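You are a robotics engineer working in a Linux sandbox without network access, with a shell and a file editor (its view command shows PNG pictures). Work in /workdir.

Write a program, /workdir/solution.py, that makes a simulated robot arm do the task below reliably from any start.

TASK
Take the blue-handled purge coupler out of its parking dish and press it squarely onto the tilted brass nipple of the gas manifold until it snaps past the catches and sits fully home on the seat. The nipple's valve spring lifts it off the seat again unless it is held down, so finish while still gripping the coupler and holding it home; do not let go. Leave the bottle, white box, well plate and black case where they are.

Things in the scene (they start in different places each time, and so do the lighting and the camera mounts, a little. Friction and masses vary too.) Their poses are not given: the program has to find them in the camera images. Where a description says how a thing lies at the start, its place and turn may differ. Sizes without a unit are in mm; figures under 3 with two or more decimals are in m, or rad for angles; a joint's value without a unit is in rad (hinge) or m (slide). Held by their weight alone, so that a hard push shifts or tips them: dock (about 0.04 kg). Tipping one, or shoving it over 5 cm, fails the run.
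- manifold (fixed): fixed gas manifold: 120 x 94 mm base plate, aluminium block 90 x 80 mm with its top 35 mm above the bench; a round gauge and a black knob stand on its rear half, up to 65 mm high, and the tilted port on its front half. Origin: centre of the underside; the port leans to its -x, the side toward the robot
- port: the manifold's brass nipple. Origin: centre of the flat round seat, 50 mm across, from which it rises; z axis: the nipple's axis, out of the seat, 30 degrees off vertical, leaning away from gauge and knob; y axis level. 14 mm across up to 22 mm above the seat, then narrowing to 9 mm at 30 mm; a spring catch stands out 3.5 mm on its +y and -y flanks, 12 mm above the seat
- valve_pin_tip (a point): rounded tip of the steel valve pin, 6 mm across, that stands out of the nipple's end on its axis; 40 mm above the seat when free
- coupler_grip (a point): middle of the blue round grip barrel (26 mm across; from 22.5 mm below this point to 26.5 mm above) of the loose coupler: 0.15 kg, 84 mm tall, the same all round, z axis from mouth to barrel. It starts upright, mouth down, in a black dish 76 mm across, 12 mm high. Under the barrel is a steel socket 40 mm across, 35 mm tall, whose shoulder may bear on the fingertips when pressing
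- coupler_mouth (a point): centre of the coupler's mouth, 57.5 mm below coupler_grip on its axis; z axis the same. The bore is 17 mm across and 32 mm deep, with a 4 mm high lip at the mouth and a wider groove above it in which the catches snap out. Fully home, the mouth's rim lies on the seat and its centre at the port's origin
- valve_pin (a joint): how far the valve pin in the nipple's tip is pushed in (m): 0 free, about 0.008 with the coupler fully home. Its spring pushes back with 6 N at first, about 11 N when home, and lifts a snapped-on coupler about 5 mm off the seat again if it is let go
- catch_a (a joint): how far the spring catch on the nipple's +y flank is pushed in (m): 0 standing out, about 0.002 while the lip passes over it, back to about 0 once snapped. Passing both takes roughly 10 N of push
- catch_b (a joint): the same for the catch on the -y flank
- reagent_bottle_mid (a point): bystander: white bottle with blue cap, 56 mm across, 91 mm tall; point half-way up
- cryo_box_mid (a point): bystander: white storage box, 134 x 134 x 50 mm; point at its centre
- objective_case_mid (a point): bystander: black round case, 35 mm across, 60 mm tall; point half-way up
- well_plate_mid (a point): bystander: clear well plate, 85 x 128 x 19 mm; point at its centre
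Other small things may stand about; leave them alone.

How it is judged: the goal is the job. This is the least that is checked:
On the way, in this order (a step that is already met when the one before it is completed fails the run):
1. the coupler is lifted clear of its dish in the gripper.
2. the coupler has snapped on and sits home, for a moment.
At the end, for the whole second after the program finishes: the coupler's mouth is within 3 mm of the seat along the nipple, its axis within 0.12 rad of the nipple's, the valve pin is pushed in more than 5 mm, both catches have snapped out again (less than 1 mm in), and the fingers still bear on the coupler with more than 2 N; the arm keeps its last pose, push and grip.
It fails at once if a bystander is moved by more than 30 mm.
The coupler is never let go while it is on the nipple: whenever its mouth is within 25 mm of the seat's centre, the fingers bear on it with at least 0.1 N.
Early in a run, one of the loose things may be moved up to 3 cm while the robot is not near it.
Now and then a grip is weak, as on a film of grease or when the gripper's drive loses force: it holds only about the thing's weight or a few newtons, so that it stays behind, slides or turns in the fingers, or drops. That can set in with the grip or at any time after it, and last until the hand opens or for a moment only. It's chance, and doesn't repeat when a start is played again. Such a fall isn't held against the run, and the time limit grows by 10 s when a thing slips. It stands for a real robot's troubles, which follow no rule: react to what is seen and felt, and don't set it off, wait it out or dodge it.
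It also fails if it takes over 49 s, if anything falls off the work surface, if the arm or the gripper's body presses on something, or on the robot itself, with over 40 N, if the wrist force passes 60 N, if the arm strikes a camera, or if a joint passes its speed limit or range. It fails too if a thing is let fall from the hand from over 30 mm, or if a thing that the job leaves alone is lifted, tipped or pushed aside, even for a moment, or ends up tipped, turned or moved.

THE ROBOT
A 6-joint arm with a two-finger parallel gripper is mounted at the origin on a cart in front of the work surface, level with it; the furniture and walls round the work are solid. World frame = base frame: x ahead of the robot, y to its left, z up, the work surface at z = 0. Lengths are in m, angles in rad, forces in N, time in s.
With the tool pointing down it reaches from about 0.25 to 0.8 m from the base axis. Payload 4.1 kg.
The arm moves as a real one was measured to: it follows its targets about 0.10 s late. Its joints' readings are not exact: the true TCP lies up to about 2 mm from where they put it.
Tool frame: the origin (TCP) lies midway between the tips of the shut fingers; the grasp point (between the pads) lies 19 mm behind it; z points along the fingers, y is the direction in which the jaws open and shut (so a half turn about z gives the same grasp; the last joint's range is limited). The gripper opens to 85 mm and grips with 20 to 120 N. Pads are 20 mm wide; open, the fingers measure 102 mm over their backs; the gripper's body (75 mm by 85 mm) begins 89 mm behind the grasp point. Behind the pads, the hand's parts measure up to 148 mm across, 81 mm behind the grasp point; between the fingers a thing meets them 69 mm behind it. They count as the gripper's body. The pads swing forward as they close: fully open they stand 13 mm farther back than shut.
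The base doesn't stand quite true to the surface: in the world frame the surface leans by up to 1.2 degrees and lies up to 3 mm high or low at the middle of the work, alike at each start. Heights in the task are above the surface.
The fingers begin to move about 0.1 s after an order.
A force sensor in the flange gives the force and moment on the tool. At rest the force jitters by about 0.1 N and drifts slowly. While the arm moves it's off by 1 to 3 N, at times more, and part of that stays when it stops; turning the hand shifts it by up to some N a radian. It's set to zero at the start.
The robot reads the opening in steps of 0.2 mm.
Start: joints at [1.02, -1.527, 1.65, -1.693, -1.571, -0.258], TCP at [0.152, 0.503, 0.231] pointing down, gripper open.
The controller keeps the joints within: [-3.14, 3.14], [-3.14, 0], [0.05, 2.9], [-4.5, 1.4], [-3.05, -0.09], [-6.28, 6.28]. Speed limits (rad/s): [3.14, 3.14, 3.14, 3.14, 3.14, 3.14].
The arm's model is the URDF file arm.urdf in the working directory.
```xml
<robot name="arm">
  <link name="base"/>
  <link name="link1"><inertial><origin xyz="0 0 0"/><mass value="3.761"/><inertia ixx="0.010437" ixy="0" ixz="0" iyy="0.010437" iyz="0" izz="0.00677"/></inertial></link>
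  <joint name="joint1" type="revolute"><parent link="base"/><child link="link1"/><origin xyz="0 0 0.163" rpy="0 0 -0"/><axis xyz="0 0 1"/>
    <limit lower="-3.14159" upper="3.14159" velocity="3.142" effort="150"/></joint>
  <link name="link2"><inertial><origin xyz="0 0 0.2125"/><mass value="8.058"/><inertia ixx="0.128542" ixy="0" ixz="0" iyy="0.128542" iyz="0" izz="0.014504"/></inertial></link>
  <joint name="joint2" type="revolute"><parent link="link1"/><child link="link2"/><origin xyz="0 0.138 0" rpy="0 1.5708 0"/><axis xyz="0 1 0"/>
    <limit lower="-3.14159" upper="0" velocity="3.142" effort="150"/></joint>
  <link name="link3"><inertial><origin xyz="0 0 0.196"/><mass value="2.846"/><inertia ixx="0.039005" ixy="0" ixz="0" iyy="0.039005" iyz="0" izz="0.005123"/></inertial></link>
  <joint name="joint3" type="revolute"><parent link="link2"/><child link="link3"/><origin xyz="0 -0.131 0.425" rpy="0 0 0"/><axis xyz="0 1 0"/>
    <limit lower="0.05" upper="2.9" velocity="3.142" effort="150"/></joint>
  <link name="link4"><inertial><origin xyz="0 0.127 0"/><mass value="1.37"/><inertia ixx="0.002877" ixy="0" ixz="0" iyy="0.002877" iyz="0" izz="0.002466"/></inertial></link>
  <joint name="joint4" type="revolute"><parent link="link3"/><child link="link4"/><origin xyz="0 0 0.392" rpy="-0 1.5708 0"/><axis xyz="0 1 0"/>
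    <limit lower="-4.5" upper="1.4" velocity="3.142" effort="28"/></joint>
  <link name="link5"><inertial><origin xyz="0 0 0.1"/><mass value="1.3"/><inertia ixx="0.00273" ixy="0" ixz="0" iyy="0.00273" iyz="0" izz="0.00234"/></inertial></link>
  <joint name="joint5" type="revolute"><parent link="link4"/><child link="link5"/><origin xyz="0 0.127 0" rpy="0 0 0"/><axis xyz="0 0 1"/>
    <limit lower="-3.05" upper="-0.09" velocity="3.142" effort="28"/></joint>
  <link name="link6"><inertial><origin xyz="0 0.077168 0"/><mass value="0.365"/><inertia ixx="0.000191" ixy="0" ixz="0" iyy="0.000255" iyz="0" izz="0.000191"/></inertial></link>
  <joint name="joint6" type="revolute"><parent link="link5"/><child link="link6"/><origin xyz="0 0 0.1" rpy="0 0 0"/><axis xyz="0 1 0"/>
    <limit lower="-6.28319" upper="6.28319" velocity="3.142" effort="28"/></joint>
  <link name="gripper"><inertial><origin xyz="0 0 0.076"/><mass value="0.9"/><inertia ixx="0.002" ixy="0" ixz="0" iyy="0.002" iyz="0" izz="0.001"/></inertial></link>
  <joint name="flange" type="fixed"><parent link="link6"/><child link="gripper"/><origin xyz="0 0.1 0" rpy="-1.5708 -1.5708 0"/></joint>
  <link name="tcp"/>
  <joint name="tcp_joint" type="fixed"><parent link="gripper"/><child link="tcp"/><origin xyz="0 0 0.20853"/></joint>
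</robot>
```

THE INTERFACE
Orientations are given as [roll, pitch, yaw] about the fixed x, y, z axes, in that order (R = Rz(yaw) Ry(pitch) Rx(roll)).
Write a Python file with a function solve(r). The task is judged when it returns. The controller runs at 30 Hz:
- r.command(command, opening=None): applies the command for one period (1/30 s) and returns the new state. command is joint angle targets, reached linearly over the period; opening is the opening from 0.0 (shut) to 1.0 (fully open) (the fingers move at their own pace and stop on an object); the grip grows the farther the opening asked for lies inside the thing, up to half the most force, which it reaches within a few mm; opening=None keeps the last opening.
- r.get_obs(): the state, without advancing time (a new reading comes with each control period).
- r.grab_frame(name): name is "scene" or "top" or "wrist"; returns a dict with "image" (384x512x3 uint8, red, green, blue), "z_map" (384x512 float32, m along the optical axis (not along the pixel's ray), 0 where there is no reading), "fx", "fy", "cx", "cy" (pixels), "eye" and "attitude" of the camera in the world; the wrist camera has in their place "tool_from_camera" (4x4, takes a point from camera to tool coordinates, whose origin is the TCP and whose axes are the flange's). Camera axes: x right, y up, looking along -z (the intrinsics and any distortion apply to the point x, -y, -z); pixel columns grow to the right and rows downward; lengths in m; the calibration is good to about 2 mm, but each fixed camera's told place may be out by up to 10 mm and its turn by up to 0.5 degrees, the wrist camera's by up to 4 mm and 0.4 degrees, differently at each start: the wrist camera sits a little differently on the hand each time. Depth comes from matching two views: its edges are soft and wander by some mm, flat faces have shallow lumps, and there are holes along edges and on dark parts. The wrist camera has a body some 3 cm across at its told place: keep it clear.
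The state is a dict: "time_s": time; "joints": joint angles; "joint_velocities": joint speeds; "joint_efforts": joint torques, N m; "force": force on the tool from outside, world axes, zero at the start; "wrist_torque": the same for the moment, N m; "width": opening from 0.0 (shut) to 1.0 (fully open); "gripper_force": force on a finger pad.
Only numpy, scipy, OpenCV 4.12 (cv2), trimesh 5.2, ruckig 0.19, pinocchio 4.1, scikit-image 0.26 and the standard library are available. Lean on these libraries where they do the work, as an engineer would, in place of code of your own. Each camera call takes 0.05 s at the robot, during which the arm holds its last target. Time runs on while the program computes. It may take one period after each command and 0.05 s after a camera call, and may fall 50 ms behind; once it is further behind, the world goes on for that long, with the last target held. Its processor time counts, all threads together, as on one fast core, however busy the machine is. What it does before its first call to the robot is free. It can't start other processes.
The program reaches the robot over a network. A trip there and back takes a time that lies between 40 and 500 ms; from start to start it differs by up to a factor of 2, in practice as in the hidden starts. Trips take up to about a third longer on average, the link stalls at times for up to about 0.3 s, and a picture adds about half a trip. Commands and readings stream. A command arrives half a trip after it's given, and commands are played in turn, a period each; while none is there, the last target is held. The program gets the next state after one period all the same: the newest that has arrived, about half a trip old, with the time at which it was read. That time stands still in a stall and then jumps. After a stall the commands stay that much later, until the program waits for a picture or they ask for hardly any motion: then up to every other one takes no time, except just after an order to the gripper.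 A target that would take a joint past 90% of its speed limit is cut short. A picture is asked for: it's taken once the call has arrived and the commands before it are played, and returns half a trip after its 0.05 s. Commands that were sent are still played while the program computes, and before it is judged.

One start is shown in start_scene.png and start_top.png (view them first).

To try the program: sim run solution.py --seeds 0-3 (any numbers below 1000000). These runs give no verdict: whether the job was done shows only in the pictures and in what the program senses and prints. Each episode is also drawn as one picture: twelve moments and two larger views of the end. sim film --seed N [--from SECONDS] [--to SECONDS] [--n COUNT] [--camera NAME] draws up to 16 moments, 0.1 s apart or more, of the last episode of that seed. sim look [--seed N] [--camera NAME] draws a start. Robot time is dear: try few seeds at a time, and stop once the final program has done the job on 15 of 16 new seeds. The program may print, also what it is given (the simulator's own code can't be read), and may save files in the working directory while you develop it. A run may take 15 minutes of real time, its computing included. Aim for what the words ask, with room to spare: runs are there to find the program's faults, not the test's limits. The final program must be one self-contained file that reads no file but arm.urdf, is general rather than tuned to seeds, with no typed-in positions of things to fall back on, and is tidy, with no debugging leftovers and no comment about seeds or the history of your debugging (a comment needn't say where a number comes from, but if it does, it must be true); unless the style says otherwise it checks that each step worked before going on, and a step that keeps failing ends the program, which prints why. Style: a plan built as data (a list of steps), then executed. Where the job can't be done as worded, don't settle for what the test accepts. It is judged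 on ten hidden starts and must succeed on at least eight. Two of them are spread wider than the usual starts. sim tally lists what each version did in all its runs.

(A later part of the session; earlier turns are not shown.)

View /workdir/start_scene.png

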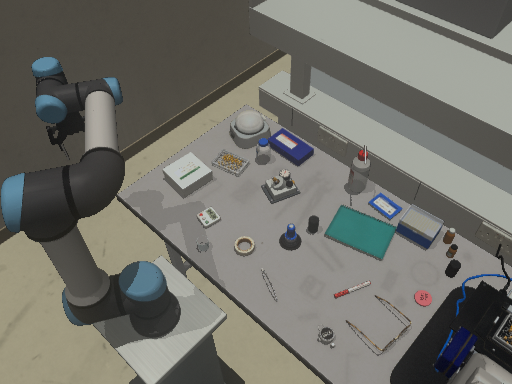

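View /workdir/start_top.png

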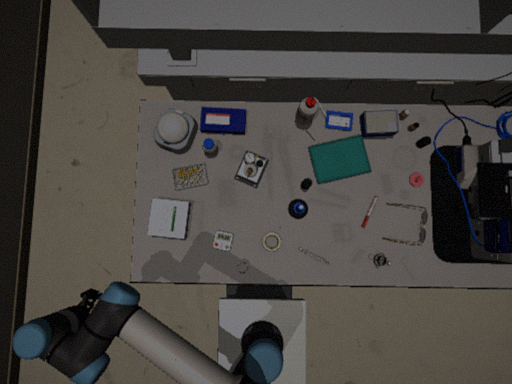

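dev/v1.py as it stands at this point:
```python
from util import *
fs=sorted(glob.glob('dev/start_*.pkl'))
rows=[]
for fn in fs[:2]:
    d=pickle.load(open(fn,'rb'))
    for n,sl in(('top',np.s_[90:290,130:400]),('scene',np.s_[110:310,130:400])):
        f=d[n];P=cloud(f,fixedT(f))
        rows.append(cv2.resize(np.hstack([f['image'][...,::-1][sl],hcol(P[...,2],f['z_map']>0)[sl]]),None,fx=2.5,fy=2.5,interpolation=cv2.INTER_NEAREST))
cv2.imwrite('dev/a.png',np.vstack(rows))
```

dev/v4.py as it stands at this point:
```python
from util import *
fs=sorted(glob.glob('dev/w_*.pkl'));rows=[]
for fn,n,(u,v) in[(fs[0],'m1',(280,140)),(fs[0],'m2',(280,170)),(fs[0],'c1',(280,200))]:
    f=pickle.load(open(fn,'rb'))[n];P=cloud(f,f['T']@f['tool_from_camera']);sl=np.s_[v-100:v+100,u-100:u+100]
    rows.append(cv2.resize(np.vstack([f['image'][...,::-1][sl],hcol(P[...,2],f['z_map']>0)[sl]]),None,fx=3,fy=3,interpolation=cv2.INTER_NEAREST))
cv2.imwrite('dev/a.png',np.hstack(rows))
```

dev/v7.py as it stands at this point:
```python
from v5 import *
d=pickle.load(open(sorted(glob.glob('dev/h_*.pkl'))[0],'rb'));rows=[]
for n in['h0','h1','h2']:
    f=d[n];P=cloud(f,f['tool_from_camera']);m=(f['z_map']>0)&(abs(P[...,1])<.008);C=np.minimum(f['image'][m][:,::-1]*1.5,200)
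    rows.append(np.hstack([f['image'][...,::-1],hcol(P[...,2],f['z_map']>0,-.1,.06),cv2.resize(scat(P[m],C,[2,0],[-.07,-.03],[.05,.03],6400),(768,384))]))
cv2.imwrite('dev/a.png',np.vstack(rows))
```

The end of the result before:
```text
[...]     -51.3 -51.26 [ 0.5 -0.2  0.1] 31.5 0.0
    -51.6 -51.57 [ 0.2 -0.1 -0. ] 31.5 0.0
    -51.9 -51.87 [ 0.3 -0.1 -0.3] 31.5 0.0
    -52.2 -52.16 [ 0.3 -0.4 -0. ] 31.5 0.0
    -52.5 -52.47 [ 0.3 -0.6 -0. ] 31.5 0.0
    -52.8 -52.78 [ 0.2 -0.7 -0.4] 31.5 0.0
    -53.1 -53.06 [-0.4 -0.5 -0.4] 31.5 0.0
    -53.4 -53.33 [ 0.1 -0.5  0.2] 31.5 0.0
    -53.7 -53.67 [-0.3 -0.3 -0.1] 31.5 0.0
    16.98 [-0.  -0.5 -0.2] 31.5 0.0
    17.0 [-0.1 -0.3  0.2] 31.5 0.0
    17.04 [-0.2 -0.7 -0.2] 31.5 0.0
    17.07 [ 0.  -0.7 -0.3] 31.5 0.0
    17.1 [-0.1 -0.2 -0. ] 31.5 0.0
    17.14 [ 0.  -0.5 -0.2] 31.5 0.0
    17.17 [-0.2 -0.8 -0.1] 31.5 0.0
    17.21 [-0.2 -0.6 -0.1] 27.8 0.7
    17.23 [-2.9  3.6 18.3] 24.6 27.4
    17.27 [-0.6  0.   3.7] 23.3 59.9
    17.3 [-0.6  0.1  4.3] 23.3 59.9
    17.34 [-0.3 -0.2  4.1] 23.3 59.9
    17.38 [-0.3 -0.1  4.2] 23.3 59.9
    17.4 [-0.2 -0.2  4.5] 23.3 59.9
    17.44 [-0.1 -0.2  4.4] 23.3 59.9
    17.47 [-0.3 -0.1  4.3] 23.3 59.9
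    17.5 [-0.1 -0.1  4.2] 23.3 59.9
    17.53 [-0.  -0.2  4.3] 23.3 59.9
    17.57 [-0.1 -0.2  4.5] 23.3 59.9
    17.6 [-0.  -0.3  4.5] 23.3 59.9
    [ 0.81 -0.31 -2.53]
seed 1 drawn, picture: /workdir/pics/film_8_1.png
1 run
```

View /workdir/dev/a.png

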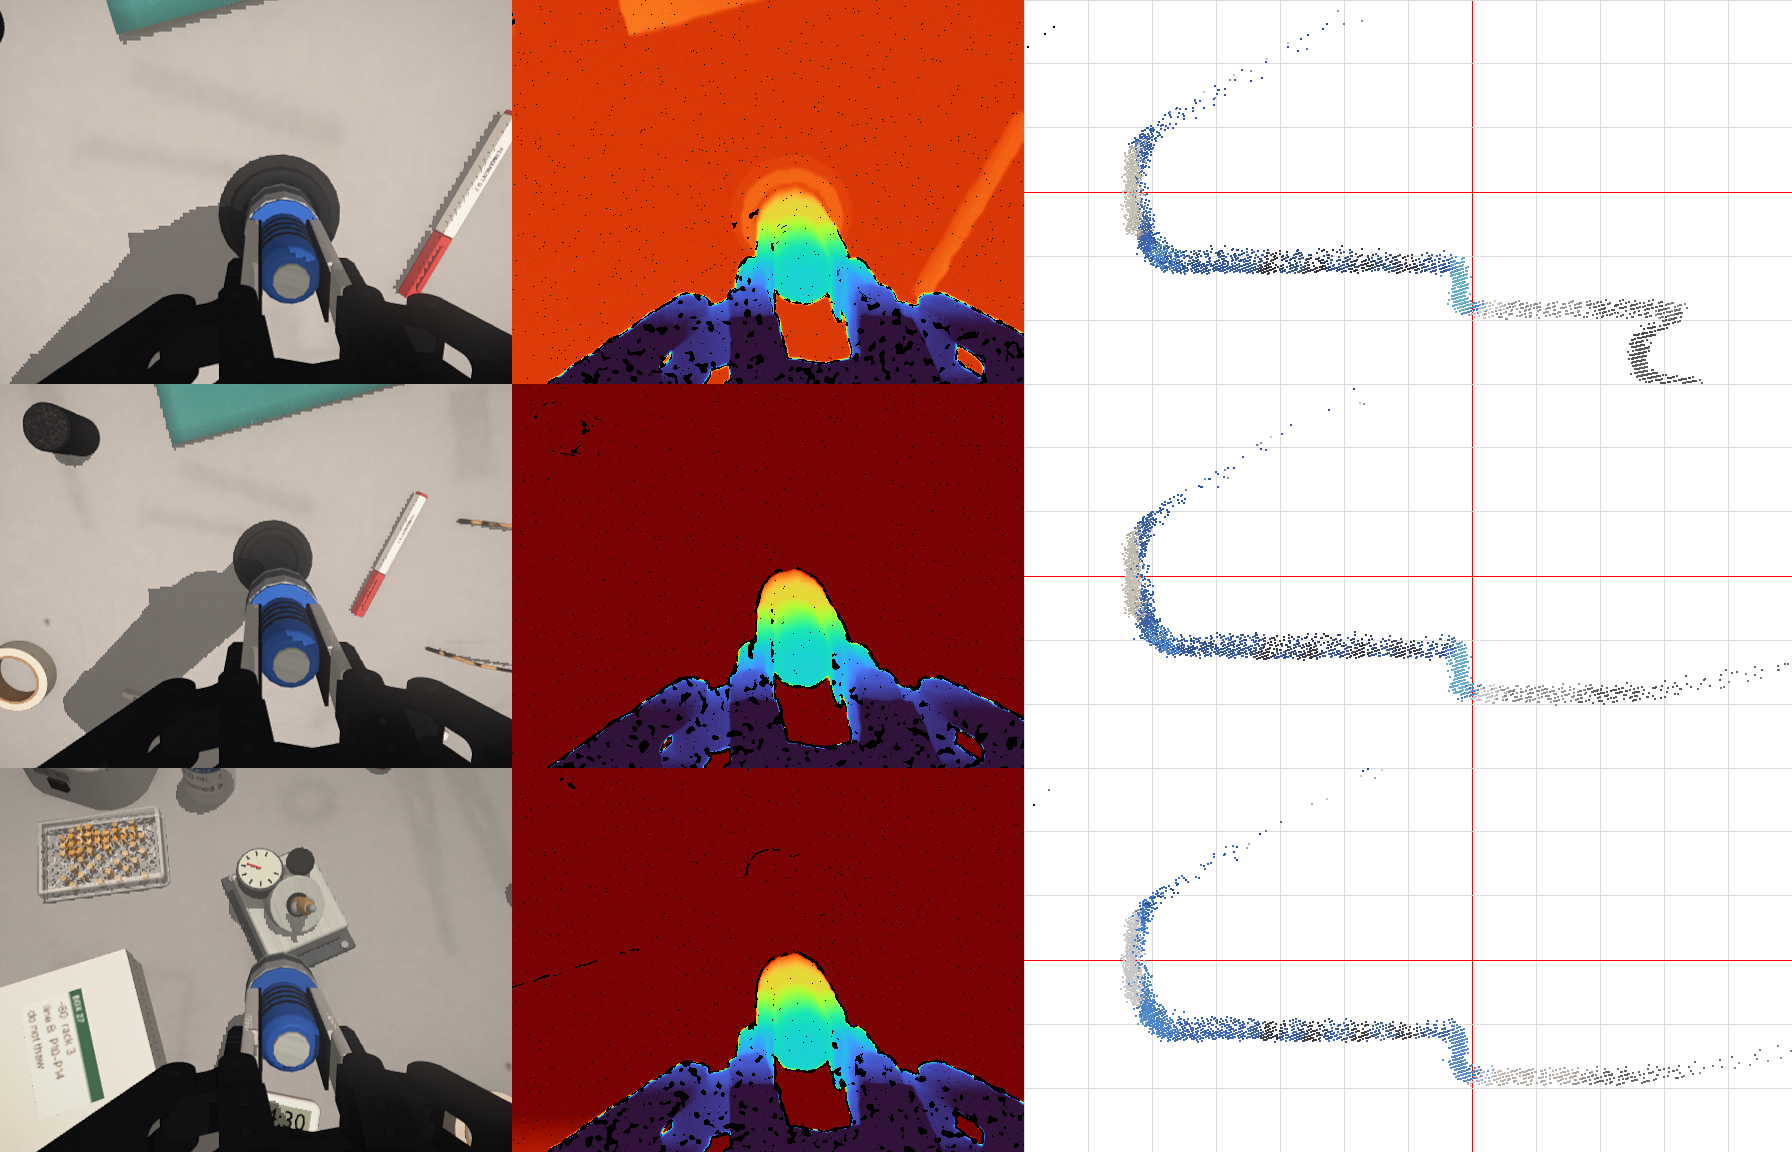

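```bash
cd /workdir; cat > solution.py <<'E'
"""Take the purge coupler from its dish, press it home on the manifold's nipple and hold it there.

The fixed cameras say roughly where things are; the wrist camera's depth, fitted to solid models,
says exactly. The held coupler and the port are measured in one picture, so that errors of the
camera's mount cancel. Contacts are made by feel. PLAN and RECOVERY, at the end, list the steps.

Units are m, rad, N and s. Poses are 4x4 matrices. The coupler's frame has its origin in the mouth
and z toward the barrel.
"""
from collections import Counter, namedtuple

import cv2
import numpy as np
import pinocchio as pin
import ruckig
from scipy import ndimage
from scipy.optimize import least_squares
from scipy.spatial import cKDTree
from scipy.spatial.transform import Rotation

cv2.setNumThreads(1)

PERIOD = 1 / 30
X, Y, Z = np.eye(3)

# Robot
JOINT_LOW = np.array([-3.14, -3.14, 0.05, -4.5, -3.05, -6.28]) + 0.03
JOINT_HIGH = np.array([3.14, 0.0, 2.9, 1.4, -0.09, 6.28]) - 0.03
JOINT_SPEED = 2.0
JAW_SPAN = 0.085
PAD_HALF_WIDTH = 0.010
GRASP_DEPTH = 0.019            # from the TCP back to the middle of the pads
JAWS_CLEAR, JAWS_LOOSE, JAWS_TIGHT = 0.056, 0.031, 0.012
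JAWS_EMPTY = 0.018             # a narrower reading means that the barrel is not between the pads
FIRM_GRIP = 15.0               # least pad force of a sound grip

# Coupler
SOCKET_RADIUS, SHOULDER = 0.020, 0.035
BARREL_RADIUS, COUPLER_LENGTH = 0.013, 0.084

# Motion
TRAVEL_HEIGHT = 0.17           # of the TCP above the bench
AIM_HEIGHT = 0.060             # of the mouth above the seat, clear of the valve pin
HOLD_FORCE = 22.0              # twice the valve spring's push when home
MAX_TRIES = 3


class Fault(Exception):
    """A step's check failed; the subclass selects the recovery."""


class Unseen(Fault):
    """The coupler is not where it was expected."""


class Toppled(Fault):
    """The coupler is not standing upright."""


class Missed(Fault):
    """The grip did not take; the coupler is still on its support."""


class Slipped(Fault):
    """The coupler is in the hand, but not held as it should be."""


class Dropped(Fault):
    """The coupler has left the hand."""


class Jammed(Fault):
    """The coupler did not go home."""


# ---------------------------------------------------------------- poses

def unit(v):
    return v / np.linalg.norm(v)


def angle_between(a, b):
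    return np.arccos(np.clip(unit(a) @ unit(b), -1, 1))


def make_pose(origin, z=Z, x=X):
    """The pose with the given z axis whose x axis is as near to x as it can be."""
    z = unit(z)
    y = unit(np.cross(z, x))
    pose = np.eye(4)
    pose[:3] = np.column_stack([np.cross(y, z), y, z, origin])
    return pose


def shifted(pose, offset):
    """The pose moved by an offset in its parent's axes."""
    return make_pose(offset) @ pose


def apply(pose, points):
    return points @ pose[:3, :3].T + pose[:3, 3]


def local(pose, points):
    return (points - pose[:3, 3]) @ pose[:3, :3]


def heading(yaw):
    return np.array([np.cos(yaw), np.sin(yaw), 0.0])


# ---------------------------------------------------------------- solid models (signed distances)

PORT_TILT = np.radians(30)
PORT_IN_MANIFOLD = make_pose([-0.0172, 0, 0.055], np.array([-np.sin(PORT_TILT), 0, np.cos(PORT_TILT)]))


def box(p, centre, half):
    d = np.abs(p - centre) - half
    return np.linalg.norm(np.maximum(d, 0), axis=1) + np.minimum(d.max(axis=1), 0)


def cylinder(p, radius, bottom, top, centre=(0, 0)):
    radial = np.hypot(p[:, 0] - centre[0], p[:, 1] - centre[1]) - radius
    axial = np.maximum(bottom - p[:, 2], p[:, 2] - top)
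    return np.hypot(np.maximum(radial, 0), np.maximum(axial, 0)) + np.minimum(np.maximum(radial, axial), 0)


def manifold_shape(p):
    """The manifold and the bench under it."""
    q = local(PORT_IN_MANIFOLD, p)
    return np.min([
        p[:, 2],                                                                # bench
        box(p, 0, [0.060, 0.047, 0.006]),                                       # plate
        box(p, 0, [0.045, 0.040, 0.035]),                                       # block
        cylinder(p, 0.0195, 0, 0.065, (0.022, 0.018)),                          # gauge
        cylinder(p, 0.0115, 0, 0.052, (0.022, -0.021)),                         # knob
        cylinder(q, 0.025, -0.040, 0),                                          # seat
        cylinder(q, np.interp(q[:, 2], [0.022, 0.030], [0.007, 0.0045]), 0, 0.030),  # nipple
        cylinder(q, 0.003, 0, 0.039),                                           # valve pin
    ], axis=0)


def coupler_shape(p):
    rounding = 0.003
    barrel = cylinder(p, BARREL_RADIUS - rounding, SHOULDER, COUPLER_LENGTH + 0.001 - rounding) - rounding
    return np.minimum(cylinder(p, SOCKET_RADIUS, 0, SHOULDER), barrel)


def hand_shape(p, opening):
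    """An envelope of the hand, the wrist and its camera, in the tool frame."""
    p = np.column_stack([p[:, 0], np.abs(p[:, 1]), p[:, 2]])
    return np.min([
        box(p, [0, opening / 2 + 0.005, -0.025], [0.011, 0.005, 0.025]),        # fingers
        box(p, [0, opening / 2 + 0.020, -0.080], [0.020, 0.020, 0.030]),        # linkages
        box(p, [0, 0, -0.250], [0.043, 0.045, 0.145]),                          # body and wrist
        box(p, [0.070, 0, -0.190], [0.020, 0.035, 0.020]),                      # camera
    ], axis=0)


def fit_shape(shape, points, guess, pivot, turn_axes=3, count=1500):
    """The pose near the guess that puts the points on the shape; turn_axes=2 keeps the spin about z."""
    points = local(guess, points[::1 + len(points) // count])

    def correction(x):
        turn = Rotation.from_rotvec(np.r_[x[3:], np.zeros(3 - turn_axes)]).as_matrix()
        pose = make_pose(x[:3] + pivot - turn @ pivot)
        pose[:3, :3] = turn
        return pose

    x = np.zeros(3 + turn_axes)
    for loss, scale in (("soft_l1", 0.002), ("cauchy", 0.0006)):
        x = least_squares(lambda x: shape(local(correction(x), points)), x, loss=loss, f_scale=scale,
                          x_scale=[1] * 3 + [30] * turn_axes, ftol=1e-4, max_nfev=15).x
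    return guess @ correction(x)


def on_surface(shape, pose, points):
    return np.abs(shape(local(pose, points))) < 0.002


# ---------------------------------------------------------------- perception

class View:
    """One picture as world points, with their colours and pixel places."""

    def __init__(self, frame, camera, tool=None):
        depth = frame["z_map"]
        self.tool = tool
        self.seen = depth > 0
        rows, cols = np.nonzero(self.seen)
        d = depth[self.seen]
        self.points = apply(camera, np.column_stack(
            [(cols - frame["cx"]) / frame["fx"] * d, (frame["cy"] - rows) / frame["fy"] * d, -d]))
        self.pixel_area = d ** 2 / (frame["fx"] * frame["fy"])
        self.colours = frame["image"][self.seen].astype(np.float32)
        red, green, blue = self.colours.T
        self.blue = (blue > 1.5 * red) & (blue > 1.2 * green) & (blue > red + 15)
        step = cv2.morphologyEx(depth, cv2.MORPH_GRADIENT, np.ones((3, 3), np.uint8))
        self.smooth = step[self.seen] < 0.03 * d

    def scenery(self):
        """Which of a wrist picture's points are sound and lie beyond the hand."""
        return self.smooth & (local(self.tool, self.points)[:, 2] > 0.005)


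def in_workspace(points):
    return (points[:, 0] > 0.22) & (np.hypot(points[:, 0], points[:, 1]) < 0.85) & (np.abs(points[:, 2]) < 0.13)


def fit_bench(points):
    """A frame in the bench's surface, with z up and axes nearly the world's."""
    points = points[in_workspace(points)][::5]
    plane = np.zeros(3)
    design = np.column_stack([points[:, :2], np.ones(len(points))])
    for band in (0.025, 0.012, 0.006, 0.004, 0.003):
        near = np.abs(points[:, 2] - design @ plane) < band
        plane = np.linalg.lstsq(design[near], points[near, 2], rcond=None)[0]
    return make_pose([0, 0, plane[2]], np.array([-plane[0], -plane[1], 1]))


class Grid:
    """A raster over the bench."""
    CELL, CORNER, SIZE = 0.004, np.array([0.1, -0.9]), (220, 450)

    @classmethod
    def heights(cls, points):
        """The highest point in each cell, NaN where there is none."""
        cells = np.round((points[:, :2] - cls.CORNER) / cls.CELL).astype(int)
        inside = ((cells >= 0) & (cells < cls.SIZE)).all(axis=1)
        heights = np.full(cls.SIZE, np.nan, np.float32)
        np.fmax.at(heights, tuple(cells[inside].T), points[inside, 2].astype(np.float32))
        return heights

    @classmethod
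    def place(cls, cell):
        return np.r_[cls.CORNER + cls.CELL * np.asarray(cell), 0]


def manifold_templates(radius=17):
    """Height maps of the manifold for a range of yaws."""
    side = np.arange(-radius, radius + 1) * Grid.CELL
    levels = np.arange(0.001, 0.095, 0.002)
    space = np.stack(np.meshgrid(side, side, levels, indexing="ij"), axis=-1)
    solid = manifold_shape(space.reshape(-1, 3)).reshape(space.shape[:3]) < 0
    heights = ndimage.gaussian_filter((solid * levels).max(axis=2), 1).astype(np.float32)
    return [(np.radians(yaw), ndimage.rotate(heights, yaw, reshape=False, order=1)) for yaw in range(-90, 91, 10)]


def manifold_candidates(view, bench, templates):
    """Rough poses of the manifold in a fixed camera's picture, the best match first."""
    heights = Grid.heights(local(bench, view.points[in_workspace(view.points)]))
    gap, nearest = ndimage.distance_transform_edt(np.isnan(heights), return_indices=True)
    heights = cv2.GaussianBlur(np.where(gap < 4, heights[tuple(nearest)], 0).astype(np.float32), None, 0.8)
    radius = len(templates[0][1]) // 2
    errors = np.array([cv2.matchTemplate(heights, template, cv2.TM_SQDIFF) for _, template in templates])
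    poses = []
    for _ in range(MAX_TRIES):
        turn, row, col = np.unravel_index(errors.argmin(), errors.shape)
        poses.append(bench @ make_pose(Grid.place([row + radius, col + radius]), Z, heading(templates[turn][0])))
        errors[:, max(row - radius, 0):row + radius, max(col - radius, 0):col + radius] = np.inf
    return poses


def blue_patches(view, bench):
    """Point sets of the blue patches on the bench that are about the size of the coupler's barrel."""
    chosen = view.blue & in_workspace(view.points) & (local(bench, view.points)[:, 2] > 0.004)
    if view.tool is not None:
        chosen &= view.smooth
    mask = np.zeros(view.seen.shape, np.uint8)
    mask[view.seen] = chosen
    reach = 3 if view.tool is None else 7   # pixels; bridges the barrel's black rings
    labels = cv2.connectedComponents(cv2.dilate(mask, np.ones((reach, reach), np.uint8)))[1][view.seen][chosen]
    points, area = view.points[chosen], view.pixel_area[chosen]
    return [points[labels == k] for k in np.unique(labels) if 1.5e-4 < area[labels == k].sum() < 3e-3]


def parked_coupler_candidates(view, bench):
    """Places of tall blue things, those in the darkest surroundings (the black dish) first."""
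    flat = local(bench, view.points)[:, :2]
    found = []
    for patch in blue_patches(view, bench):
        p = local(bench, patch)
        if p[:, 2].max() > 0.055:
            around = ~view.blue & (np.linalg.norm(flat - np.median(p[:, :2], axis=0), axis=1) < 0.036)
            if around.any():
                found.append((np.median(view.colours[around]), np.median(patch, axis=0)))
    return [place for _, place in sorted(found, key=lambda item: item[0])]


def fit_coupler(points, barrel, guesses):
    """The coupler pose that explains the most points and nearly all the blue ones, or None."""
    best, best_count = None, 100
    for guess in guesses:
        near = points[coupler_shape(local(guess, points)) < 0.015]
        if len(near) < best_count:
            continue
        pose = fit_shape(coupler_shape, near, guess, 0.05 * Z, turn_axes=2, count=400)
        near = points[coupler_shape(local(pose, points)) < 0.003]
        if len(near) < best_count:
            continue
        pose = fit_shape(coupler_shape, near, pose, 0.05 * Z, turn_axes=2)
        count = on_surface(coupler_shape, pose, points).sum()
        if count > best_count and on_surface(coupler_shape, pose, barrel).mean() > 0.8:
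            best, best_count = pose, count
    return best


def loose_coupler(view, bench, place):
    """The pose of the coupler, standing or lying, within 8 cm of a place in a wrist picture, or None."""
    up = bench[:3, 2]
    raised = view.points[view.scenery() & (local(bench, view.points)[:, 2] > 0.014)]
    patches = [(np.linalg.norm((p.mean(axis=0) - place)[:2]), p) for p in blue_patches(view, bench)]
    for distance, barrel in sorted(patches, key=lambda item: item[0]):
        if distance > 0.08:
            break
        middle = barrel.mean(axis=0)
        points = raised[np.linalg.norm(raised - middle, axis=1) < 0.09]
        heights = local(bench, barrel)[:, 2]
        top = np.percentile(heights, 95)
        guesses = []
        if top > 0.06:
            guesses.append(make_pose(barrel[heights > top - 0.004].mean(axis=0) - COUPLER_LENGTH * up, up))
        if top < 0.08 or np.ptp(heights) < 0.03:
            along = np.linalg.svd(barrel - middle, full_matrices=False)[2][0]
            guesses += [make_pose(middle - 0.01 * up - 0.058 * axis, axis, up + 0.01 * X) for axis in (along, -along)]
        pose = fit_coupler(points, barrel, guesses)
        if pose is not None:
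            return pose
    return None


def held_coupler(view, expected):
    """The pose of the coupler in the tool frame, or None if it is not seen between the fingers."""
    p = local(view.tool, view.points)
    fingers = (np.abs(p[:, 1]) > 0.010) & (np.abs(p[:, 0]) < 0.014) & (p[:, 2] < 0.003)
    between = (view.smooth & ~fingers & (np.abs(p[:, 1]) < 0.021) & (p[:, 2] > -0.062)
               & (np.linalg.norm(p, axis=1) < 0.085))
    barrel = p[between & view.blue]
    if len(barrel) < 100:
        return None
    middle = barrel.mean(axis=0)
    pose = fit_coupler(p[between], barrel, [expected])
    if pose is None:
        axes = [np.array([np.sin(turn), 0, -np.cos(turn)]) for turn in (0, -0.7, 0.7)]
        pose = fit_coupler(p[between], barrel, [make_pose(middle * [1, 0, 1] - 0.065 * a, a) for a in axes])
    return pose


def fit_manifold(view, guess):
    """The manifold's pose in a wrist picture, or None if the picture does not show it there."""
    points = view.points[view.scenery()]
    pose = guess
    for margin, count in ((0.015, 500), (0.004, 3000)):
        p = local(pose, points)
        near = points[(box(p, 0, [0.060, 0.047, 0.080]) < 0.015) & (manifold_shape(p) < margin)]
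        if len(near) < 1000:
            return None
        pose = fit_shape(manifold_shape, near, pose, 0.04 * Z, count=count)
    p = local(pose, points)
    block = points[box(p, 0, [0.042, 0.037, 0.075]) < 0]
    return pose if len(block) > 500 and on_surface(manifold_shape, pose, block).mean() > 0.8 else None


def mount_error(view):
    """How far the open fingers appear from where they are, across the tool."""
    p = local(view.tool, view.points)
    pads = p[(box(p, [0, 0, -0.048], [0.016, 0.051, 0.017]) < 0) & (np.abs(p[:, 1]) > 0.034)]
    front = np.percentile(pads[:, 0], 90)
    faces = pads[np.abs(pads[:, 0] - front + PAD_HALF_WIDTH) < 0.004, 1]
    middle = (np.median(faces[faces > 0]) + np.median(faces[faces < 0])) / 2
    edge_blur = 0.001
    return np.clip(np.nan_to_num([front + edge_blur - PAD_HALF_WIDTH, middle, 0]), -0.006, 0.006)


# ---------------------------------------------------------------- the robot

class Arm:
    def __init__(self, robot):
        self.model = pin.buildModelFromUrdf("arm.urdf")
        self.data = self.model.createData()
        self.tcp = self.model.getFrameId("tcp")
        self.robot = robot
        self.state = robot.get_obs()
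        self.home = np.array(self.state["joints"])
        self.target = self.home.copy()
        self.fresh = True
        self.jaws = JAW_SPAN
        self.carrying = False
        self.camera_error = np.zeros(3)

    def forward(self, joints):
        pin.framesForwardKinematics(self.model, self.data, np.asarray(joints))
        return self.data.oMf[self.tcp].homogeneous.copy()

    def inverse(self, pose, seed):
        joints = np.array(seed)
        for _ in range(60):
            now = self.forward(joints)
            error = np.r_[pose[:3, 3] - now[:3, 3], pin.log3(pose[:3, :3] @ now[:3, :3].T)]
            if np.abs(error).max() < 1e-6:
                if np.all((joints > JOINT_LOW) & (joints < JOINT_HIGH)):
                    return joints
                break
            jacobian = pin.computeFrameJacobian(self.model, self.data, joints, self.tcp, pin.LOCAL_WORLD_ALIGNED)
            step = np.linalg.lstsq(jacobian, error, rcond=1e-4)[0]
            joints += step * min(1, 0.3 / np.abs(step).max())
        raise Fault(f"the arm cannot reach {pose[:3, 3].round(3)}")

    def posture(self, pose):
        """Joints for a pose on the start's branch (elbow up), with the last joint unwound."""
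        seed = self.home.copy()
        seed[0] = np.arctan2(pose[1, 3], pose[0, 3]) - 0.25
        yaw = np.arctan2(pose[1, 0], pose[0, 0])
        seed[5] = (seed[0] - yaw + 1.5 * np.pi) % (2 * np.pi) - 1.5 * np.pi
        return self.inverse(pose, seed)

    @property
    def commanded(self):
        return self.forward(self.target)

    @property
    def measured(self):
        return self.forward(self.state["joints"])

    @property
    def width(self):
        return self.state["width"] * JAW_SPAN

    def tick(self, joints=None):
        """Run one control period."""
        if joints is not None:
            self.target = joints
        before = self.state["time_s"]
        self.state = self.robot.command(self.target, self.jaws / JAW_SPAN)
        self.fresh = self.state["time_s"] > before
        if self.carrying and self.width < JAWS_EMPTY:
            self.carrying = False
            raise Dropped("the fingers have closed on nothing")

    def wait_for(self, condition, timeout):
        for _ in range(round(timeout / PERIOD)):
            self.tick()
            if condition():
                return True
        return False

    def settle(self):
        if not self.wait_for(lambda: np.abs(self.state["joints"] - self.target).max() < 4e-4, 2.0):
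            raise Fault("the arm does not reach its target")

    def mean_force(self, readings=5):
        forces = []
        while len(forces) < readings:
            self.tick()
            if self.fresh:
                forces.append(self.state["force"])
        return np.mean(forces, axis=0)

    def set_jaws(self, opening):
        """Move the fingers, gently, and wait until they are there or bear on something."""
        for self.jaws in np.linspace(self.width, opening, 8):
            self.tick()
        closing = opening < self.width
        self.wait_for(lambda: abs(self.width - opening) < 0.002
                      or (closing and self.state["gripper_force"] > 2 * FIRM_GRIP), 1.2)

    def follow(self, path, length, speed, acceleration):
        """Play a joint path, given at even steps, with a jerk-limited speed profile."""
        joint_span = max(np.abs(np.diff(path, axis=0)).max() * (len(path) - 1), 1e-6)
        length = max(length, 1e-6)
        order = ruckig.InputParameter(1)
        order.target_position = [1.0]
        order.max_velocity = [min(speed / length, JOINT_SPEED / joint_span, 20)]
        order.max_acceleration = [min(acceleration / length, 2.5 * JOINT_SPEED / joint_span, 100)]
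        order.max_jerk = [6 * order.max_acceleration[0]]
        profile = ruckig.Trajectory(1)
        ruckig.Ruckig(1).calculate(order, profile)
        knots = np.linspace(0, 1, len(path))
        for time in np.arange(PERIOD, profile.duration + PERIOD, PERIOD):
            s = profile.at_time(min(time, profile.duration))[0][0]
            self.tick(np.array([np.interp(s, knots, joint) for joint in path.T]))

    def move(self, pose, speed=0.3, acceleration=0.8):
        """Move the TCP along a straight line."""
        start = self.commanded
        offset = pose[:3, 3] - start[:3, 3]
        turn = pin.log3(pose[:3, :3] @ start[:3, :3].T)
        path = [self.target]
        for s in np.linspace(0, 1, 31)[1:]:
            between = shifted(start, s * offset)
            between[:3, :3] = pin.exp3(s * turn) @ start[:3, :3]
            path.append(self.inverse(between, path[-1]))
        self.follow(np.array(path), np.linalg.norm(offset), speed, acceleration)

    def swing(self, pose):
        """Move in joint space, between two poses well above the bench."""
        distance = np.linalg.norm(pose[:3, 3] - self.commanded[:3, 3])
        self.follow(np.array([self.target, self.posture(pose)]), distance, 0.5, 1.0)

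    def touch(self, direction, distance, speed=0.005, force=4.0):
        """Creep along a direction and stop where something resists; returns whether something did."""
        self.settle()
        rest = self.mean_force(3)
        start, travelled, waited = self.commanded, 0.0, 0.0
        while waited < 0.4:
            if travelled >= distance:
                waited += PERIOD
            elif self.fresh:
                travelled += speed * PERIOD
            self.tick(self.inverse(shifted(start, travelled * direction), self.target))
            if (rest - self.state["force"]) @ direction > force:
                reached = (self.measured[:3, 3] - start[:3, 3]) @ direction
                self.tick(self.inverse(shifted(start, reached * direction), self.target))
                return True
        return False

    def look(self):
        """A wrist picture, taken at rest."""
        self.settle()
        frame = self.robot.grab_frame("wrist")
        self.tick()
        tool = self.measured
        return View(frame, tool @ shifted(frame["tool_from_camera"], -self.camera_error), tool)

    def overview(self, name):
        """A picture from a fixed camera."""
        frame = self.robot.grab_frame(name)
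        camera = make_pose(frame["eye"])
        camera[:3, :3] = Rotation.from_euler("xyz", frame["attitude"]).as_matrix()
        return View(frame, camera)


class Job:
    """The robot and what is known so far."""

    def __init__(self, robot):
        self.templates = manifold_templates()
        self.arm = Arm(robot)
        self.bench = None            # frame in the bench's surface
        self.manifold_guesses = []
        self.coupler_guesses = []
        self.other_blue = None       # where the blue things other than the coupler are
        self.scenery = []            # point clouds from the wrist camera
        self.manifold = None
        self.coupler = None          # pose in the world while it is loose
        self.held = None             # pose in the tool frame while it is gripped
        self.gripped_as = None       # the same, as it was when the fingers closed
        self.rest_force = None       # force reading just before pressing

    @property
    def up(self):
        return self.bench[:3, 2]

    @property
    def port(self):
        return self.manifold @ PORT_IN_MANIFOLD

    def height(self, point):
        return local(self.bench, point)[2]

    def at_height(self, point, height):
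        return point + (height - self.height(point)) * self.up

    def rise(self, height=TRAVEL_HEIGHT):
        pose = self.arm.commanded
        climb = height - self.height(pose[:3, 3])
        if climb > 0.01:
            self.arm.move(shifted(pose, climb * self.up))

    def look_down_on(self, place, camera_side, height=TRAVEL_HEIGHT):
        self.rise()
        self.arm.swing(make_pose(self.at_height(place, height) - 0.015 * camera_side, -self.up, camera_side))
        view = self.arm.look()
        self.scenery.append(view.points[view.scenery()])
        return view

    def measure_grip(self, view):
        """Update the coupler's pose in the hand; returns how far it has slid and turned since the grip."""
        held = held_coupler(view, self.held)
        if held is None:
            raise Dropped("the coupler is not seen between the fingers")
        self.held = held
        pads = (SHOULDER + GRASP_DEPTH) * Z
        return (np.linalg.norm(apply(held, pads) - apply(self.gripped_as, pads)),
                angle_between(held[:3, 2], self.gripped_as[:3, 2]))

    def tool_for(self, mouth, axis, camera_side):
        """The tool pose that puts the held coupler's mouth and axis as asked."""
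        return make_pose(mouth, axis, camera_side) @ np.linalg.inv(make_pose(self.held[:3, 3], self.held[:3, 2]))

    def tool_over_port(self, height, aside=0.0):
        """The jaws open in the plane of the port's tilt, so that the coupler rests on the lower pad."""
        port = self.port
        return self.tool_for(apply(port, np.array([0, -aside, height])), port[:3, 2], port[:3, 1])

    def clearance(self, tool, opening, obstacles):
        """The hand's least distance from the obstacles; negative if the arm cannot take the pose."""
        try:
            self.arm.forward(self.arm.posture(tool))
        except Fault:
            return -1.0
        wrist_radius = 0.11
        wrist = min(self.arm.data.oMi[joint].translation[2] for joint in (4, 5, 6)) - wrist_radius
        return min(wrist, hand_shape(local(tool, obstacles), opening).min(initial=1.0))

    def obstacles(self):
        """Points of the things on the bench other than the coupler."""
        points = np.vstack(self.scenery[-3:])[::7]
        return points[(local(self.bench, points)[:, 2] > 0.004) & (coupler_shape(local(self.coupler, points)) > 0.006)]


# ---------------------------------------------------------------- steps of the job

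def survey(job):
    """Find the bench and likely places of manifold and coupler; calibrate the wrist camera on the fingers."""
    arm = job.arm
    top = arm.overview("top")
    job.bench = fit_bench(top.points)
    job.manifold_guesses = manifold_candidates(top, job.bench, job.templates)
    job.coupler_guesses = parked_coupler_candidates(top, job.bench)
    if not job.coupler_guesses:
        job.coupler_guesses = parked_coupler_candidates(arm.overview("scene"), job.bench)
    if not job.coupler_guesses:
        raise Fault("no tall blue thing is seen on the bench")
    blue = top.points[top.blue]
    job.other_blue = cKDTree(blue[np.linalg.norm((blue - job.coupler_guesses[0])[:, :2], axis=1) > 0.04])
    arm.camera_error += mount_error(arm.look())


def locate_manifold(job):
    for guess in job.manifold_guesses:
        view = job.look_down_on(guess[:3, 3], guess[:3, 1])
        job.bench = fit_bench(view.points[view.scenery()])
        job.manifold = fit_manifold(view, make_pose(job.at_height(guess[:3, 3], 0), job.up, guess[:3, 0]))
        if job.manifold is not None:
            return
    raise Fault("nothing on the bench has the manifold's shape")


def locate_coupler(job):
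    job.arm.jaws = JAWS_CLEAR
    for place in job.coupler_guesses[:MAX_TRIES]:
        coupler = loose_coupler(job.look_down_on(place, job.manifold[:3, 1]), job.bench, place)
        if coupler is not None:
            job.coupler = coupler
            job.coupler_guesses = [apply(coupler, 0.05 * Z)]
            if angle_between(coupler[:3, 2], job.up) > 0.3:
                raise Toppled("the coupler is not upright")
            return
    raise Unseen("nothing at the likely places has the coupler's shape")


def approach(job, grasp_for, standoff):
    """Hover before the grasp until the coupler is seen to stay put there; returns the grasp pose."""
    for _ in range(MAX_TRIES):
        grasp = grasp_for(job.coupler)
        job.arm.move(shifted(grasp, -standoff * grasp[:3, 2]))
        barrel = apply(job.coupler, 0.06 * Z)
        coupler = loose_coupler(job.arm.look(), job.bench, barrel)
        if coupler is None or angle_between(coupler[:3, 2], job.coupler[:3, 2]) > 0.3:
            break
        job.coupler = coupler
        if np.linalg.norm(apply(coupler, 0.06 * Z) - barrel) < 0.005:
            return grasp_for(coupler)
    raise Unseen("the coupler has moved")


def close_on_coupler(job):
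    arm = job.arm
    arm.set_jaws(JAWS_TIGHT)
    if not JAWS_EMPTY < arm.width < JAWS_LOOSE or arm.state["gripper_force"] < FIRM_GRIP:
        raise Missed(f"the fingers stopped at {arm.width * 1000:.0f} mm with {arm.state['gripper_force']:.0f} N")
    view = arm.look()
    expected = np.linalg.inv(view.tool) @ job.coupler
    job.held = job.gripped_as = held_coupler(view, expected)
    if job.held is None:
        raise Missed("the coupler is not seen between the fingers")
    arm.carrying = True


def grip(job):
    """Grip the barrel from above with the fingertips on the shoulder, which can then take the push."""
    arm = job.arm

    def grasp_for(coupler):
        axis = job.up if angle_between(coupler[:3, 2], job.up) < 0.05 else coupler[:3, 2]
        return make_pose(apply(coupler, 0.06 * Z) - (0.06 - SHOULDER) * axis, -axis, job.manifold[:3, 1])

    grasp = approach(job, grasp_for, standoff=0.065)
    down = grasp[:3, 2]
    arm.move(shifted(grasp, -0.005 * down), speed=0.15)
    arm.set_jaws(JAWS_LOOSE)
    if not arm.touch(down, 0.013):
        raise Missed("the fingertips did not meet the shoulder")
    close_on_coupler(job)


def lift(job):
    """Lift the coupler a little, see that it follows, then lift it clear."""
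    arm = job.arm
    start = arm.commanded
    arm.move(shifted(start, 0.008 * job.up), acceleration=0.3)
    slid, turned = job.measure_grip(arm.look())
    if slid > 0.003 or turned > 0.1 or arm.state["gripper_force"] < FIRM_GRIP:
        arm.move(shifted(start, 0.001 * job.up), acceleration=0.3)
        raise Missed(f"the grip is weak: the coupler slid {slid * 1000:.0f} mm")
    arm.move(shifted(start, (TRAVEL_HEIGHT - job.height(start[:3, 3])) * job.up), acceleration=0.6)


def check_grip(job, view):
    slid, turned = job.measure_grip(view)
    force = job.arm.state["gripper_force"]
    if slid > 0.006 or turned > 0.06 or force < FIRM_GRIP:
        raise Slipped(f"the coupler slid {slid * 1000:.0f} mm and turned {turned:.2f} rad; the grip is {force:.0f} N")


def sight_port(job):
    """Bring the coupler beside the nipple, already tilted, and measure both in one picture."""
    job.arm.move(job.tool_over_port(AIM_HEIGHT + 0.02, aside=0.045), acceleration=0.6)
    view = job.arm.look()
    check_grip(job, view)
    manifold = fit_manifold(view, job.manifold)
    if manifold is None:
        raise Fault("the manifold is not recognised from close by")
    job.manifold = manifold


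def line_up(job):
    arm = job.arm
    arm.move(job.tool_over_port(AIM_HEIGHT), acceleration=0.5)
    check_grip(job, arm.look())
    arm.move(job.tool_over_port(0.046), acceleration=0.3)
    arm.settle()
    job.rest_force = arm.mean_force()


def press(job):
    """Slide down the nipple, yielding sideways, until the seat bears the holding force."""
    arm, port = job.arm, job.port
    start = arm.commanded
    offset = np.zeros(3)
    lowest = SHOULDER - 0.008 - local(port, start[:3, 3])[2]
    steady = 0.0
    for _ in range(round(15 / PERIOD)):
        force = (arm.state["force"] - job.rest_force) @ port[:3, :3]
        gap = local(port, apply(arm.measured, job.held[:3, 3]))[2]
        push = force[2]
        if arm.fresh:
            sideways = force[:2] - np.clip(force[:2], -2.5, 2.5)
            offset[:2] += np.clip(0.0002 * sideways, -0.002, 0.002) * PERIOD
            speed = np.interp(gap, [0.004, 0.016, 0.034], [0.002, 0.008, 0.025])
            if push > 0.75 * HOLD_FORCE:
                speed = np.clip(0.00005 * (HOLD_FORCE - push), -0.003, 0.003)
            offset[2] -= speed * PERIOD
        steady = steady + PERIOD if abs(push - HOLD_FORCE) < 3 else 0.0
        if steady > 0.5:
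            return
        if offset[2] < lowest:
            raise Jammed("the coupler met no seat")
        if np.abs(offset[:2]).max() > 0.007 or np.linalg.norm(force) > 48:
            raise Jammed(f"the coupler caught {gap * 1000:.0f} mm above the seat")
        arm.tick(arm.inverse(shifted(start, port[:3, :3] @ offset), arm.target))
    raise Jammed("the push does not settle")


def confirm_home(job):
    """See the mouth on the seat, and feel the push and the grip."""
    arm, port = job.arm, job.port
    view = arm.look()
    job.measure_grip(view)
    coupler = view.tool @ job.held
    mouth = local(port, coupler[:3, 3])
    tilt = angle_between(coupler[:3, 2], port[:3, 2])
    push = (arm.mean_force() - job.rest_force) @ port[:3, 2]
    report = (f"mouth {mouth[2] * 1000:.1f} mm above the seat, {np.hypot(*mouth[:2]) * 1000:.1f} mm off its centre, "
              f"tilt {tilt:.3f} rad, push {push:.0f} N, grip {arm.state['gripper_force']:.0f} N")
    if mouth[2] > 0.0025 or np.hypot(*mouth[:2]) > 0.006 or tilt > 0.1 or push < 0.7 * HOLD_FORCE:
        raise Jammed(report)
    print("home:", report)


# ---------------------------------------------------------------- steps of the recoveries

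def let_go(job):
    """Open the hand round a supported coupler and draw it back."""
    arm = job.arm
    arm.carrying = False
    arm.set_jaws(JAWS_CLEAR)
    pose = arm.commanded
    arm.move(shifted(pose, -0.06 * pose[:3, 2]), speed=0.15)


def search(job):
    """Look for blue patches that were not there at the start, the nearest to the hand first."""
    arm = job.arm
    arm.carrying = False
    arm.jaws = JAW_SPAN
    here = arm.commanded[:3, 3]
    views = [job.look_down_on(here, job.manifold[:3, 1], height=0.26), arm.overview("top"), arm.overview("scene")]
    job.coupler_guesses = []
    for view in views:
        places = [np.median(patch, axis=0) for patch in blue_patches(view, job.bench)]
        for place in sorted(places, key=lambda p: np.linalg.norm(p - here)):
            listed = any(np.linalg.norm(place - other) < 0.05 for other in job.coupler_guesses)
            if not listed and job.other_blue.query(place)[0] > 0.025:
                job.coupler_guesses.append(place)


def grip_toppled(job):
    """Grip the barrel of a lying coupler aslant, so that the hand can stand it up."""
    arm, obstacles = job.arm, job.obstacles()

    def grasp_for(coupler, lean, along, opening):
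        axis = coupler[:3, 2]
        level = unit(axis - (axis @ job.up) * job.up)
        lean = min(lean, angle_between(axis, job.up))
        z = -np.sin(lean) * level - np.cos(lean) * job.up
        tip = apply(coupler, along * Z) + GRASP_DEPTH * z
        lowest_corner = job.height(tip) - PAD_HALF_WIDTH * np.sin(lean)
        return make_pose(tip - max(0, 0.005 - lowest_corner) / np.cos(lean) * z, z, -level)

    def merit(option):
        room = job.clearance(grasp_for(job.coupler, *option), option[2], obstacles)
        return min(room, 0.008) + 0.003 * option[0] + 0.05 * option[2]

    option = max(((lean, along, opening) for lean in np.radians([45, 35, 25]) for along in (0.062, 0.072)
                  for opening in (0.046, 0.036)), key=merit)
    grasp = grasp_for(job.coupler, *option)
    if job.clearance(grasp, option[2], obstacles) < 0:
        raise Fault("there is no room for the fingers round the fallen coupler")
    arm.jaws = option[2]
    hover = shifted(grasp, -0.06 * grasp[:3, 2])
    arm.swing(shifted(hover, (TRAVEL_HEIGHT - job.height(hover[:3, 3])) * job.up))
    arm.move(approach(job, lambda coupler: grasp_for(coupler, *option), standoff=0.06), speed=0.1)
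    arm.settle()
    close_on_coupler(job)


def clear_spots(job):
    """Places where the wrist camera saw bare bench, the roomiest and nearest to the hand first."""
    heights = np.fmax.reduce([Grid.heights(local(job.bench, points)) for points in job.scenery])
    room = ndimage.distance_transform_edt(heights < 0.003) * Grid.CELL
    cells = np.argwhere(room > 0.032)[::4]
    places = [apply(job.bench, Grid.place(cell)) for cell in cells]
    hand = job.arm.commanded[:3, 3]
    costs = [0.15 * np.linalg.norm((place - hand)[:2]) - min(room[tuple(cell)], 0.06)
             for place, cell in zip(places, cells)]
    return [places[k] for k in np.argsort(costs) if 0.38 < np.hypot(*places[k][:2]) < 0.7]


def stand_up(job):
    """Set the held coupler down upright on a clear part of the bench."""
    arm, obstacles = job.arm, job.obstacles()
    aslant = angle_between(job.held[:3, 2], -Z) > 0.3
    sides = [heading(yaw) for yaw in np.arange(8) * np.pi / 4] if aslant else [job.manifold[:3, 1]]
    sides.sort(key=lambda side: -side @ arm.commanded[:3, 0])
    choices = ((spot, side) for spot in clear_spots(job)[:60:6] for side in sides)
    for spot, side in choices:
        if job.clearance(job.tool_for(spot, job.up, side), JAWS_CLEAR, obstacles) > 0.015:
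            break
    else:
        raise Fault("there is no clear place to stand the coupler")
    job.rise()
    above = job.tool_for(spot + 0.12 * job.up, job.up, side)
    if aslant:
        arm.swing(above)
    else:
        arm.move(above, acceleration=0.6)
    arm.move(job.tool_for(spot + 0.03 * job.up, job.up, side), acceleration=0.5)
    job.measure_grip(arm.look())
    arm.move(job.tool_for(spot + 0.005 * job.up, job.up, side), acceleration=0.3)
    arm.touch(-job.up, 0.010, force=3.0)
    job.coupler_guesses = [spot]


def back_off(job):
    """Draw the coupler back along the nipple, unless the catches hold it: then it is only pressed again."""
    arm, port = job.arm, job.port
    gap = local(port, apply(arm.commanded, job.held[:3, 3]))[2]
    arm.move(shifted(arm.commanded, (AIM_HEIGHT - gap) * port[:3, 2]), speed=0.03)


# ---------------------------------------------------------------- the plan

PLAN = [survey, locate_manifold, locate_coupler, grip, lift, sight_port, line_up, press, confirm_home]

# For each kind of fault: the steps that mend it, and the step at which the plan is taken up again.
Recovery = namedtuple("Recovery", "steps resume")
RECOVERY = {
    Unseen: Recovery([search], locate_coupler),
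    Dropped: Recovery([search], locate_coupler),
    Missed: Recovery([let_go], locate_coupler),
    Toppled: Recovery([grip_toppled, lift, stand_up, let_go], locate_coupler),
    Slipped: Recovery([stand_up, let_go], locate_coupler),
    Jammed: Recovery([back_off], sight_port),
}


def solve(r):
    job = Job(r)
    todo, failures = list(PLAN), Counter()
    while todo:
        step = todo.pop(0)
        try:
            step(job)
        except Fault as fault:
            failures[step] += 1
            print(f"{job.arm.state['time_s']:.1f} s: {step.__name__} failed: {fault}")
            if failures[step] >= MAX_TRIES:
                print(f"giving up: {step.__name__} failed {MAX_TRIES} times")
                return
            recovery = RECOVERY.get(type(fault))
            todo = recovery.steps + PLAN[PLAN.index(recovery.resume):] if recovery else [step] + todo
E
cat > dev/wrap.py <<'E'
# development wrapper: appended to solution.py; records frames, states and step times
import pickle as _pk, time as _tm, functools as _ft
_solve=solve
class _Rec:
    def __init__(s,r): s.r=r;s.log=[];s.frames=[];s.step='';s.hook=None
    def get_obs(s): return s.r.get_obs()
    def command(s,c,o=None):
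        if s.hook: c,o=s.hook(s,c,o)
        st=s.r.command(c,o);s.log.append((s.step,np.array(c),o,st));return st
    def grab_frame(s,n):
        f=s.r.grab_frame(n);s.frames.append((s.step,n,f,s.r.get_obs()));return f
def solve(r):
    R=_Rec(r);R.hook=globals().get('HOOK');J={};ev=[];W={}
    def wrap(fn):
        if fn not in W:
            @_ft.wraps(fn)
            def w(job):
                J['j']=job;R.job=job;R.step=fn.__name__
                try: fn(job)
                finally: ev.append((fn.__name__,round(job.arm.state['time_s'],1),{k:getattr(job,k) for k in('bench','manifold','coupler','held','rest_force')}))
            W[fn]=w
        return W[fn]
    PLAN[:]=[wrap(f) for f in PLAN]
    for k,v in RECOVERY.items(): RECOVERY[k]=Recovery([wrap(f) for f in v.steps],wrap(v.resume))
    try:
        _solve(R)
        R.step='after'
        for i in range(30): st=R.command(R.log[-1][1])
        j=J['j']
        if j.rest_force is not None: print('1 s later: F',((st['force']-j.rest_force)@j.port[:3,:3]).round(1),'grip',round(st['gripper_force'],1),'w',round(st['width']*85,1))
    finally:
        j=J['j'];print(' '.join('%s %.1f'%e[:2] for e in ev))
        name='dev/logs/%d.pkl'%(_tm.time()*1000%1e8)
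        print(name,'cam',(j.arm.camera_error*1e3).round(1),'man',None if j.manifold is None else (j.manifold[:2,3].round(3),round(np.degrees(np.arctan2(j.manifold[1,0],j.manifold[0,0])))),'held',None if j.held is None else ((j.held[:3,3]*1e3).round(1),j.held[:2,2].round(3)))
        _pk.dump(dict(log=R.log,frames=R.frames,ev=ev,cam=j.arm.camera_error),open(name,'wb'))
E
mkdir -p dev/logs
cat > dev/off.py <<'E'
import sys,time,pickle,glob;sys.path.insert(0,'.')
from solution import *
def fixed(f):
    c=make_pose(f['eye']);c[:3,:3]=Rotation.from_euler('xyz',f['attitude']).as_matrix();return View(f,c)
wv=lambda f:View(f,f['T']@f['tool_from_camera'],f['T'])
yaw=lambda T:round(np.degrees(np.arctan2(T[1,0],T[0,0])),1)
if __name__=='__main__':
  tp=manifold_templates()
  for fn in sorted(glob.glob('dev/start_*.pkl')+glob.glob('dev/w_*.pkl')+glob.glob('dev/h_*.pkl')):
    d=pickle.load(open(fn,'rb'));t=time.time();v=fixed(d['top']);b=fit_bench(v.points);m=manifold_candidates(v,b,tp);c=parked_coupler_candidates(v,b)
    print(fn,round(time.time()-t,2),m[0][:3,3].round(3),yaw(m[0]),np.round(c,3).tolist())
    if 'scene' in d: print('   scene',np.round(parked_coupler_candidates(fixed(d['scene']),b),3).tolist())
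    if 'wrist' in d: f=d['wrist'];f['T']=np.eye(4);print('  mount',mount_error(wv(f))*1e3)
    for n in('m0','m1','m2','m3','h2'):
      if n in d:
        t=time.time();v=wv(d[n]);g=m[0]
        if n=='m0': b=fit_bench(v.points[v.scenery()]);print('  bench',b[:3,2:].T.round(4).tolist())
        M=fit_manifold(v,g);print('  ',n,round(time.time()-t,2),None if M is None else ((M@PORT_IN_MANIFOLD)[:3,3].round(4),M[:2,2].round(3),yaw(M)))
    for n in('c0','c1'):
      if n in d:
        t=time.time();C=loose_coupler(wv(d[n]),b,c[0]);print('  ',n,round(time.time()-t,2),None if C is None else (C[:3,3].round(4),C[:2,2].round(3)))
    for n in('h0','h1','h2'):
      if n in d:
        for e in (.035,.07):
          t=time.time();C=held_coupler(wv(d[n]),make_pose([0,0,e],-Z));print('  ',n,round(time.time()-t,2),None if C is None else (C[:3,3].round(4),C[:2,2].round(3)))
E
OMP_NUM_THREADS=1 python dev/off.py
```

```text
dev/h_55726.pkl 0.52 [ 0.56   0.152 -0.002] 20.0 [[0.465, -0.698, 0.083], [0.405, -0.712, 0.082], [0.463, -0.269, 0.036], [0.71, 0.226, 0.093], [0.763, -0.358, 0.018]]
   h2 0.73 (array([0.5471, 0.129 , 0.0598]), array([-0.015,  0.003]), np.float64(22.7))
   c1 0.04 None
   h0 0.12 (array([0.0005, 0.0013, 0.033 ]), array([-0.025, -0.021]))
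   h0 0.25 (array([0.0018, 0.0015, 0.033 ]), array([-0.044, -0.02 ]))
   h1 0.07 (array([-0.0007, -0.0006,  0.0331]), array([-0.005,  0.009]))
   h1 0.27 (array([-0.0007, -0.0006,  0.0331]), array([-0.005,  0.009]))
   h2 0.09 (array([-0.001 , -0.0009,  0.0328]), array([-0.002,  0.013]))
   h2 0.23 (array([-0.001 , -0.0009,  0.0328]), array([-0.002,  0.013]))
dev/start_2201449.pkl 0.16 [0.54  0.128 0.002] -20.0 [[0.403, -0.726, 0.092], [0.487, -0.161, 0.043], [0.717, 0.213, 0.1]]
   scene [[0.473, -0.163, 0.051]]
  mount [-2.47729675  0.59936981  0.        ]
dev/start_2201450.pkl 0.17 [0.612 0.052 0.001] 0.0 [[0.386, -0.74, 0.099], [0.483, -0.178, 0.044], [0.719, 0.199, 0.097]]
   scene [[0.481, -0.177, 0.042]]
  mount [0.46381687 0.07208043 0.        ]
dev/start_2201458.pkl 0.18 [ 0.56   0.152 -0.002] 20.0 [[0.466, -0.701, 0.08], [0.395, -0.712, 0.085], [0.466, -0.269, 0.042], [0.71, 0.226, 0.092]]
   scene [[0.46, -0.699, 0.104], [0.472, -0.286, 0.041]]
  mount [-1.17586009 -2.64670355  0.        ]
dev/start_2201508.pkl 0.17 [0.548 0.04  0.007] -20.0 [[0.404, -0.723, 0.101], [0.496, -0.072, 0.052], [0.702, 0.215, 0.106]]
   scene [[0.483, -0.084, 0.053], [0.69, 0.211, 0.107]]
  mount [-1.87720543  1.2916724   0.        ]
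dev/w_54374.pkl 0.19 [0.548 0.04  0.007] -20.0 [[0.399, -0.722, 0.103], [0.497, -0.072, 0.047], [0.702, 0.215, 0.107]]
   scene [[0.482, -0.083, 0.055], [0.691, 0.209, 0.108]]
  bench [[-0.0167, -0.0089, 0.9998], [0.0, 0.0, -0.0046]]
   m0 0.46 (array([0.5201, 0.046 , 0.0594]), array([-0.016, -0.009]), np.float64(-24.1))
   m1 0.37 (array([0.5203, 0.0455, 0.0595]), array([-0.017, -0.009]), np.float64(-24.5))
   m2 0.43 (array([0.5189, 0.0455, 0.0578]), array([-0.015, -0.002]), np.float64(-23.9))
   m3 0.44 (array([0.5242, 0.0429, 0.0594]), array([-0.013, -0.001]), np.float64(-24.3))
   c0 0.04 None
   c1 0.04 None
dev/w_55726.pkl 0.2 [ 0.56   0.152 -0.002] 20.0 [[0.465, -0.698, 0.083], [0.405, -0.712, 0.082], [0.463, -0.269, 0.036], [0.71, 0.226, 0.093], [0.763, -0.358, 0.018]]
   scene [[0.461, -0.7, 0.098], [0.473, -0.286, 0.044]]
  bench [[-0.0164, -0.0057, 0.9998], [0.0, 0.0, -0.0043]]
   m0 0.44 (array([0.5474, 0.1318, 0.0604]), array([-0.015, -0.004]), np.float64(23.7))
   m1 0.43 (array([0.5477, 0.1316, 0.0602]), array([-0.015, -0.005]), np.float64(23.7))
   m2 0.41 (array([0.546 , 0.1316, 0.059 ]), array([-0.015,  0.002]), np.float64(23.5))
   m3 0.41 (array([0.5477, 0.126 , 0.0604]), array([-0.017, -0.   ]), np.float64(23.8))
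   c0 0.04 None
   c1 0.04 None
```

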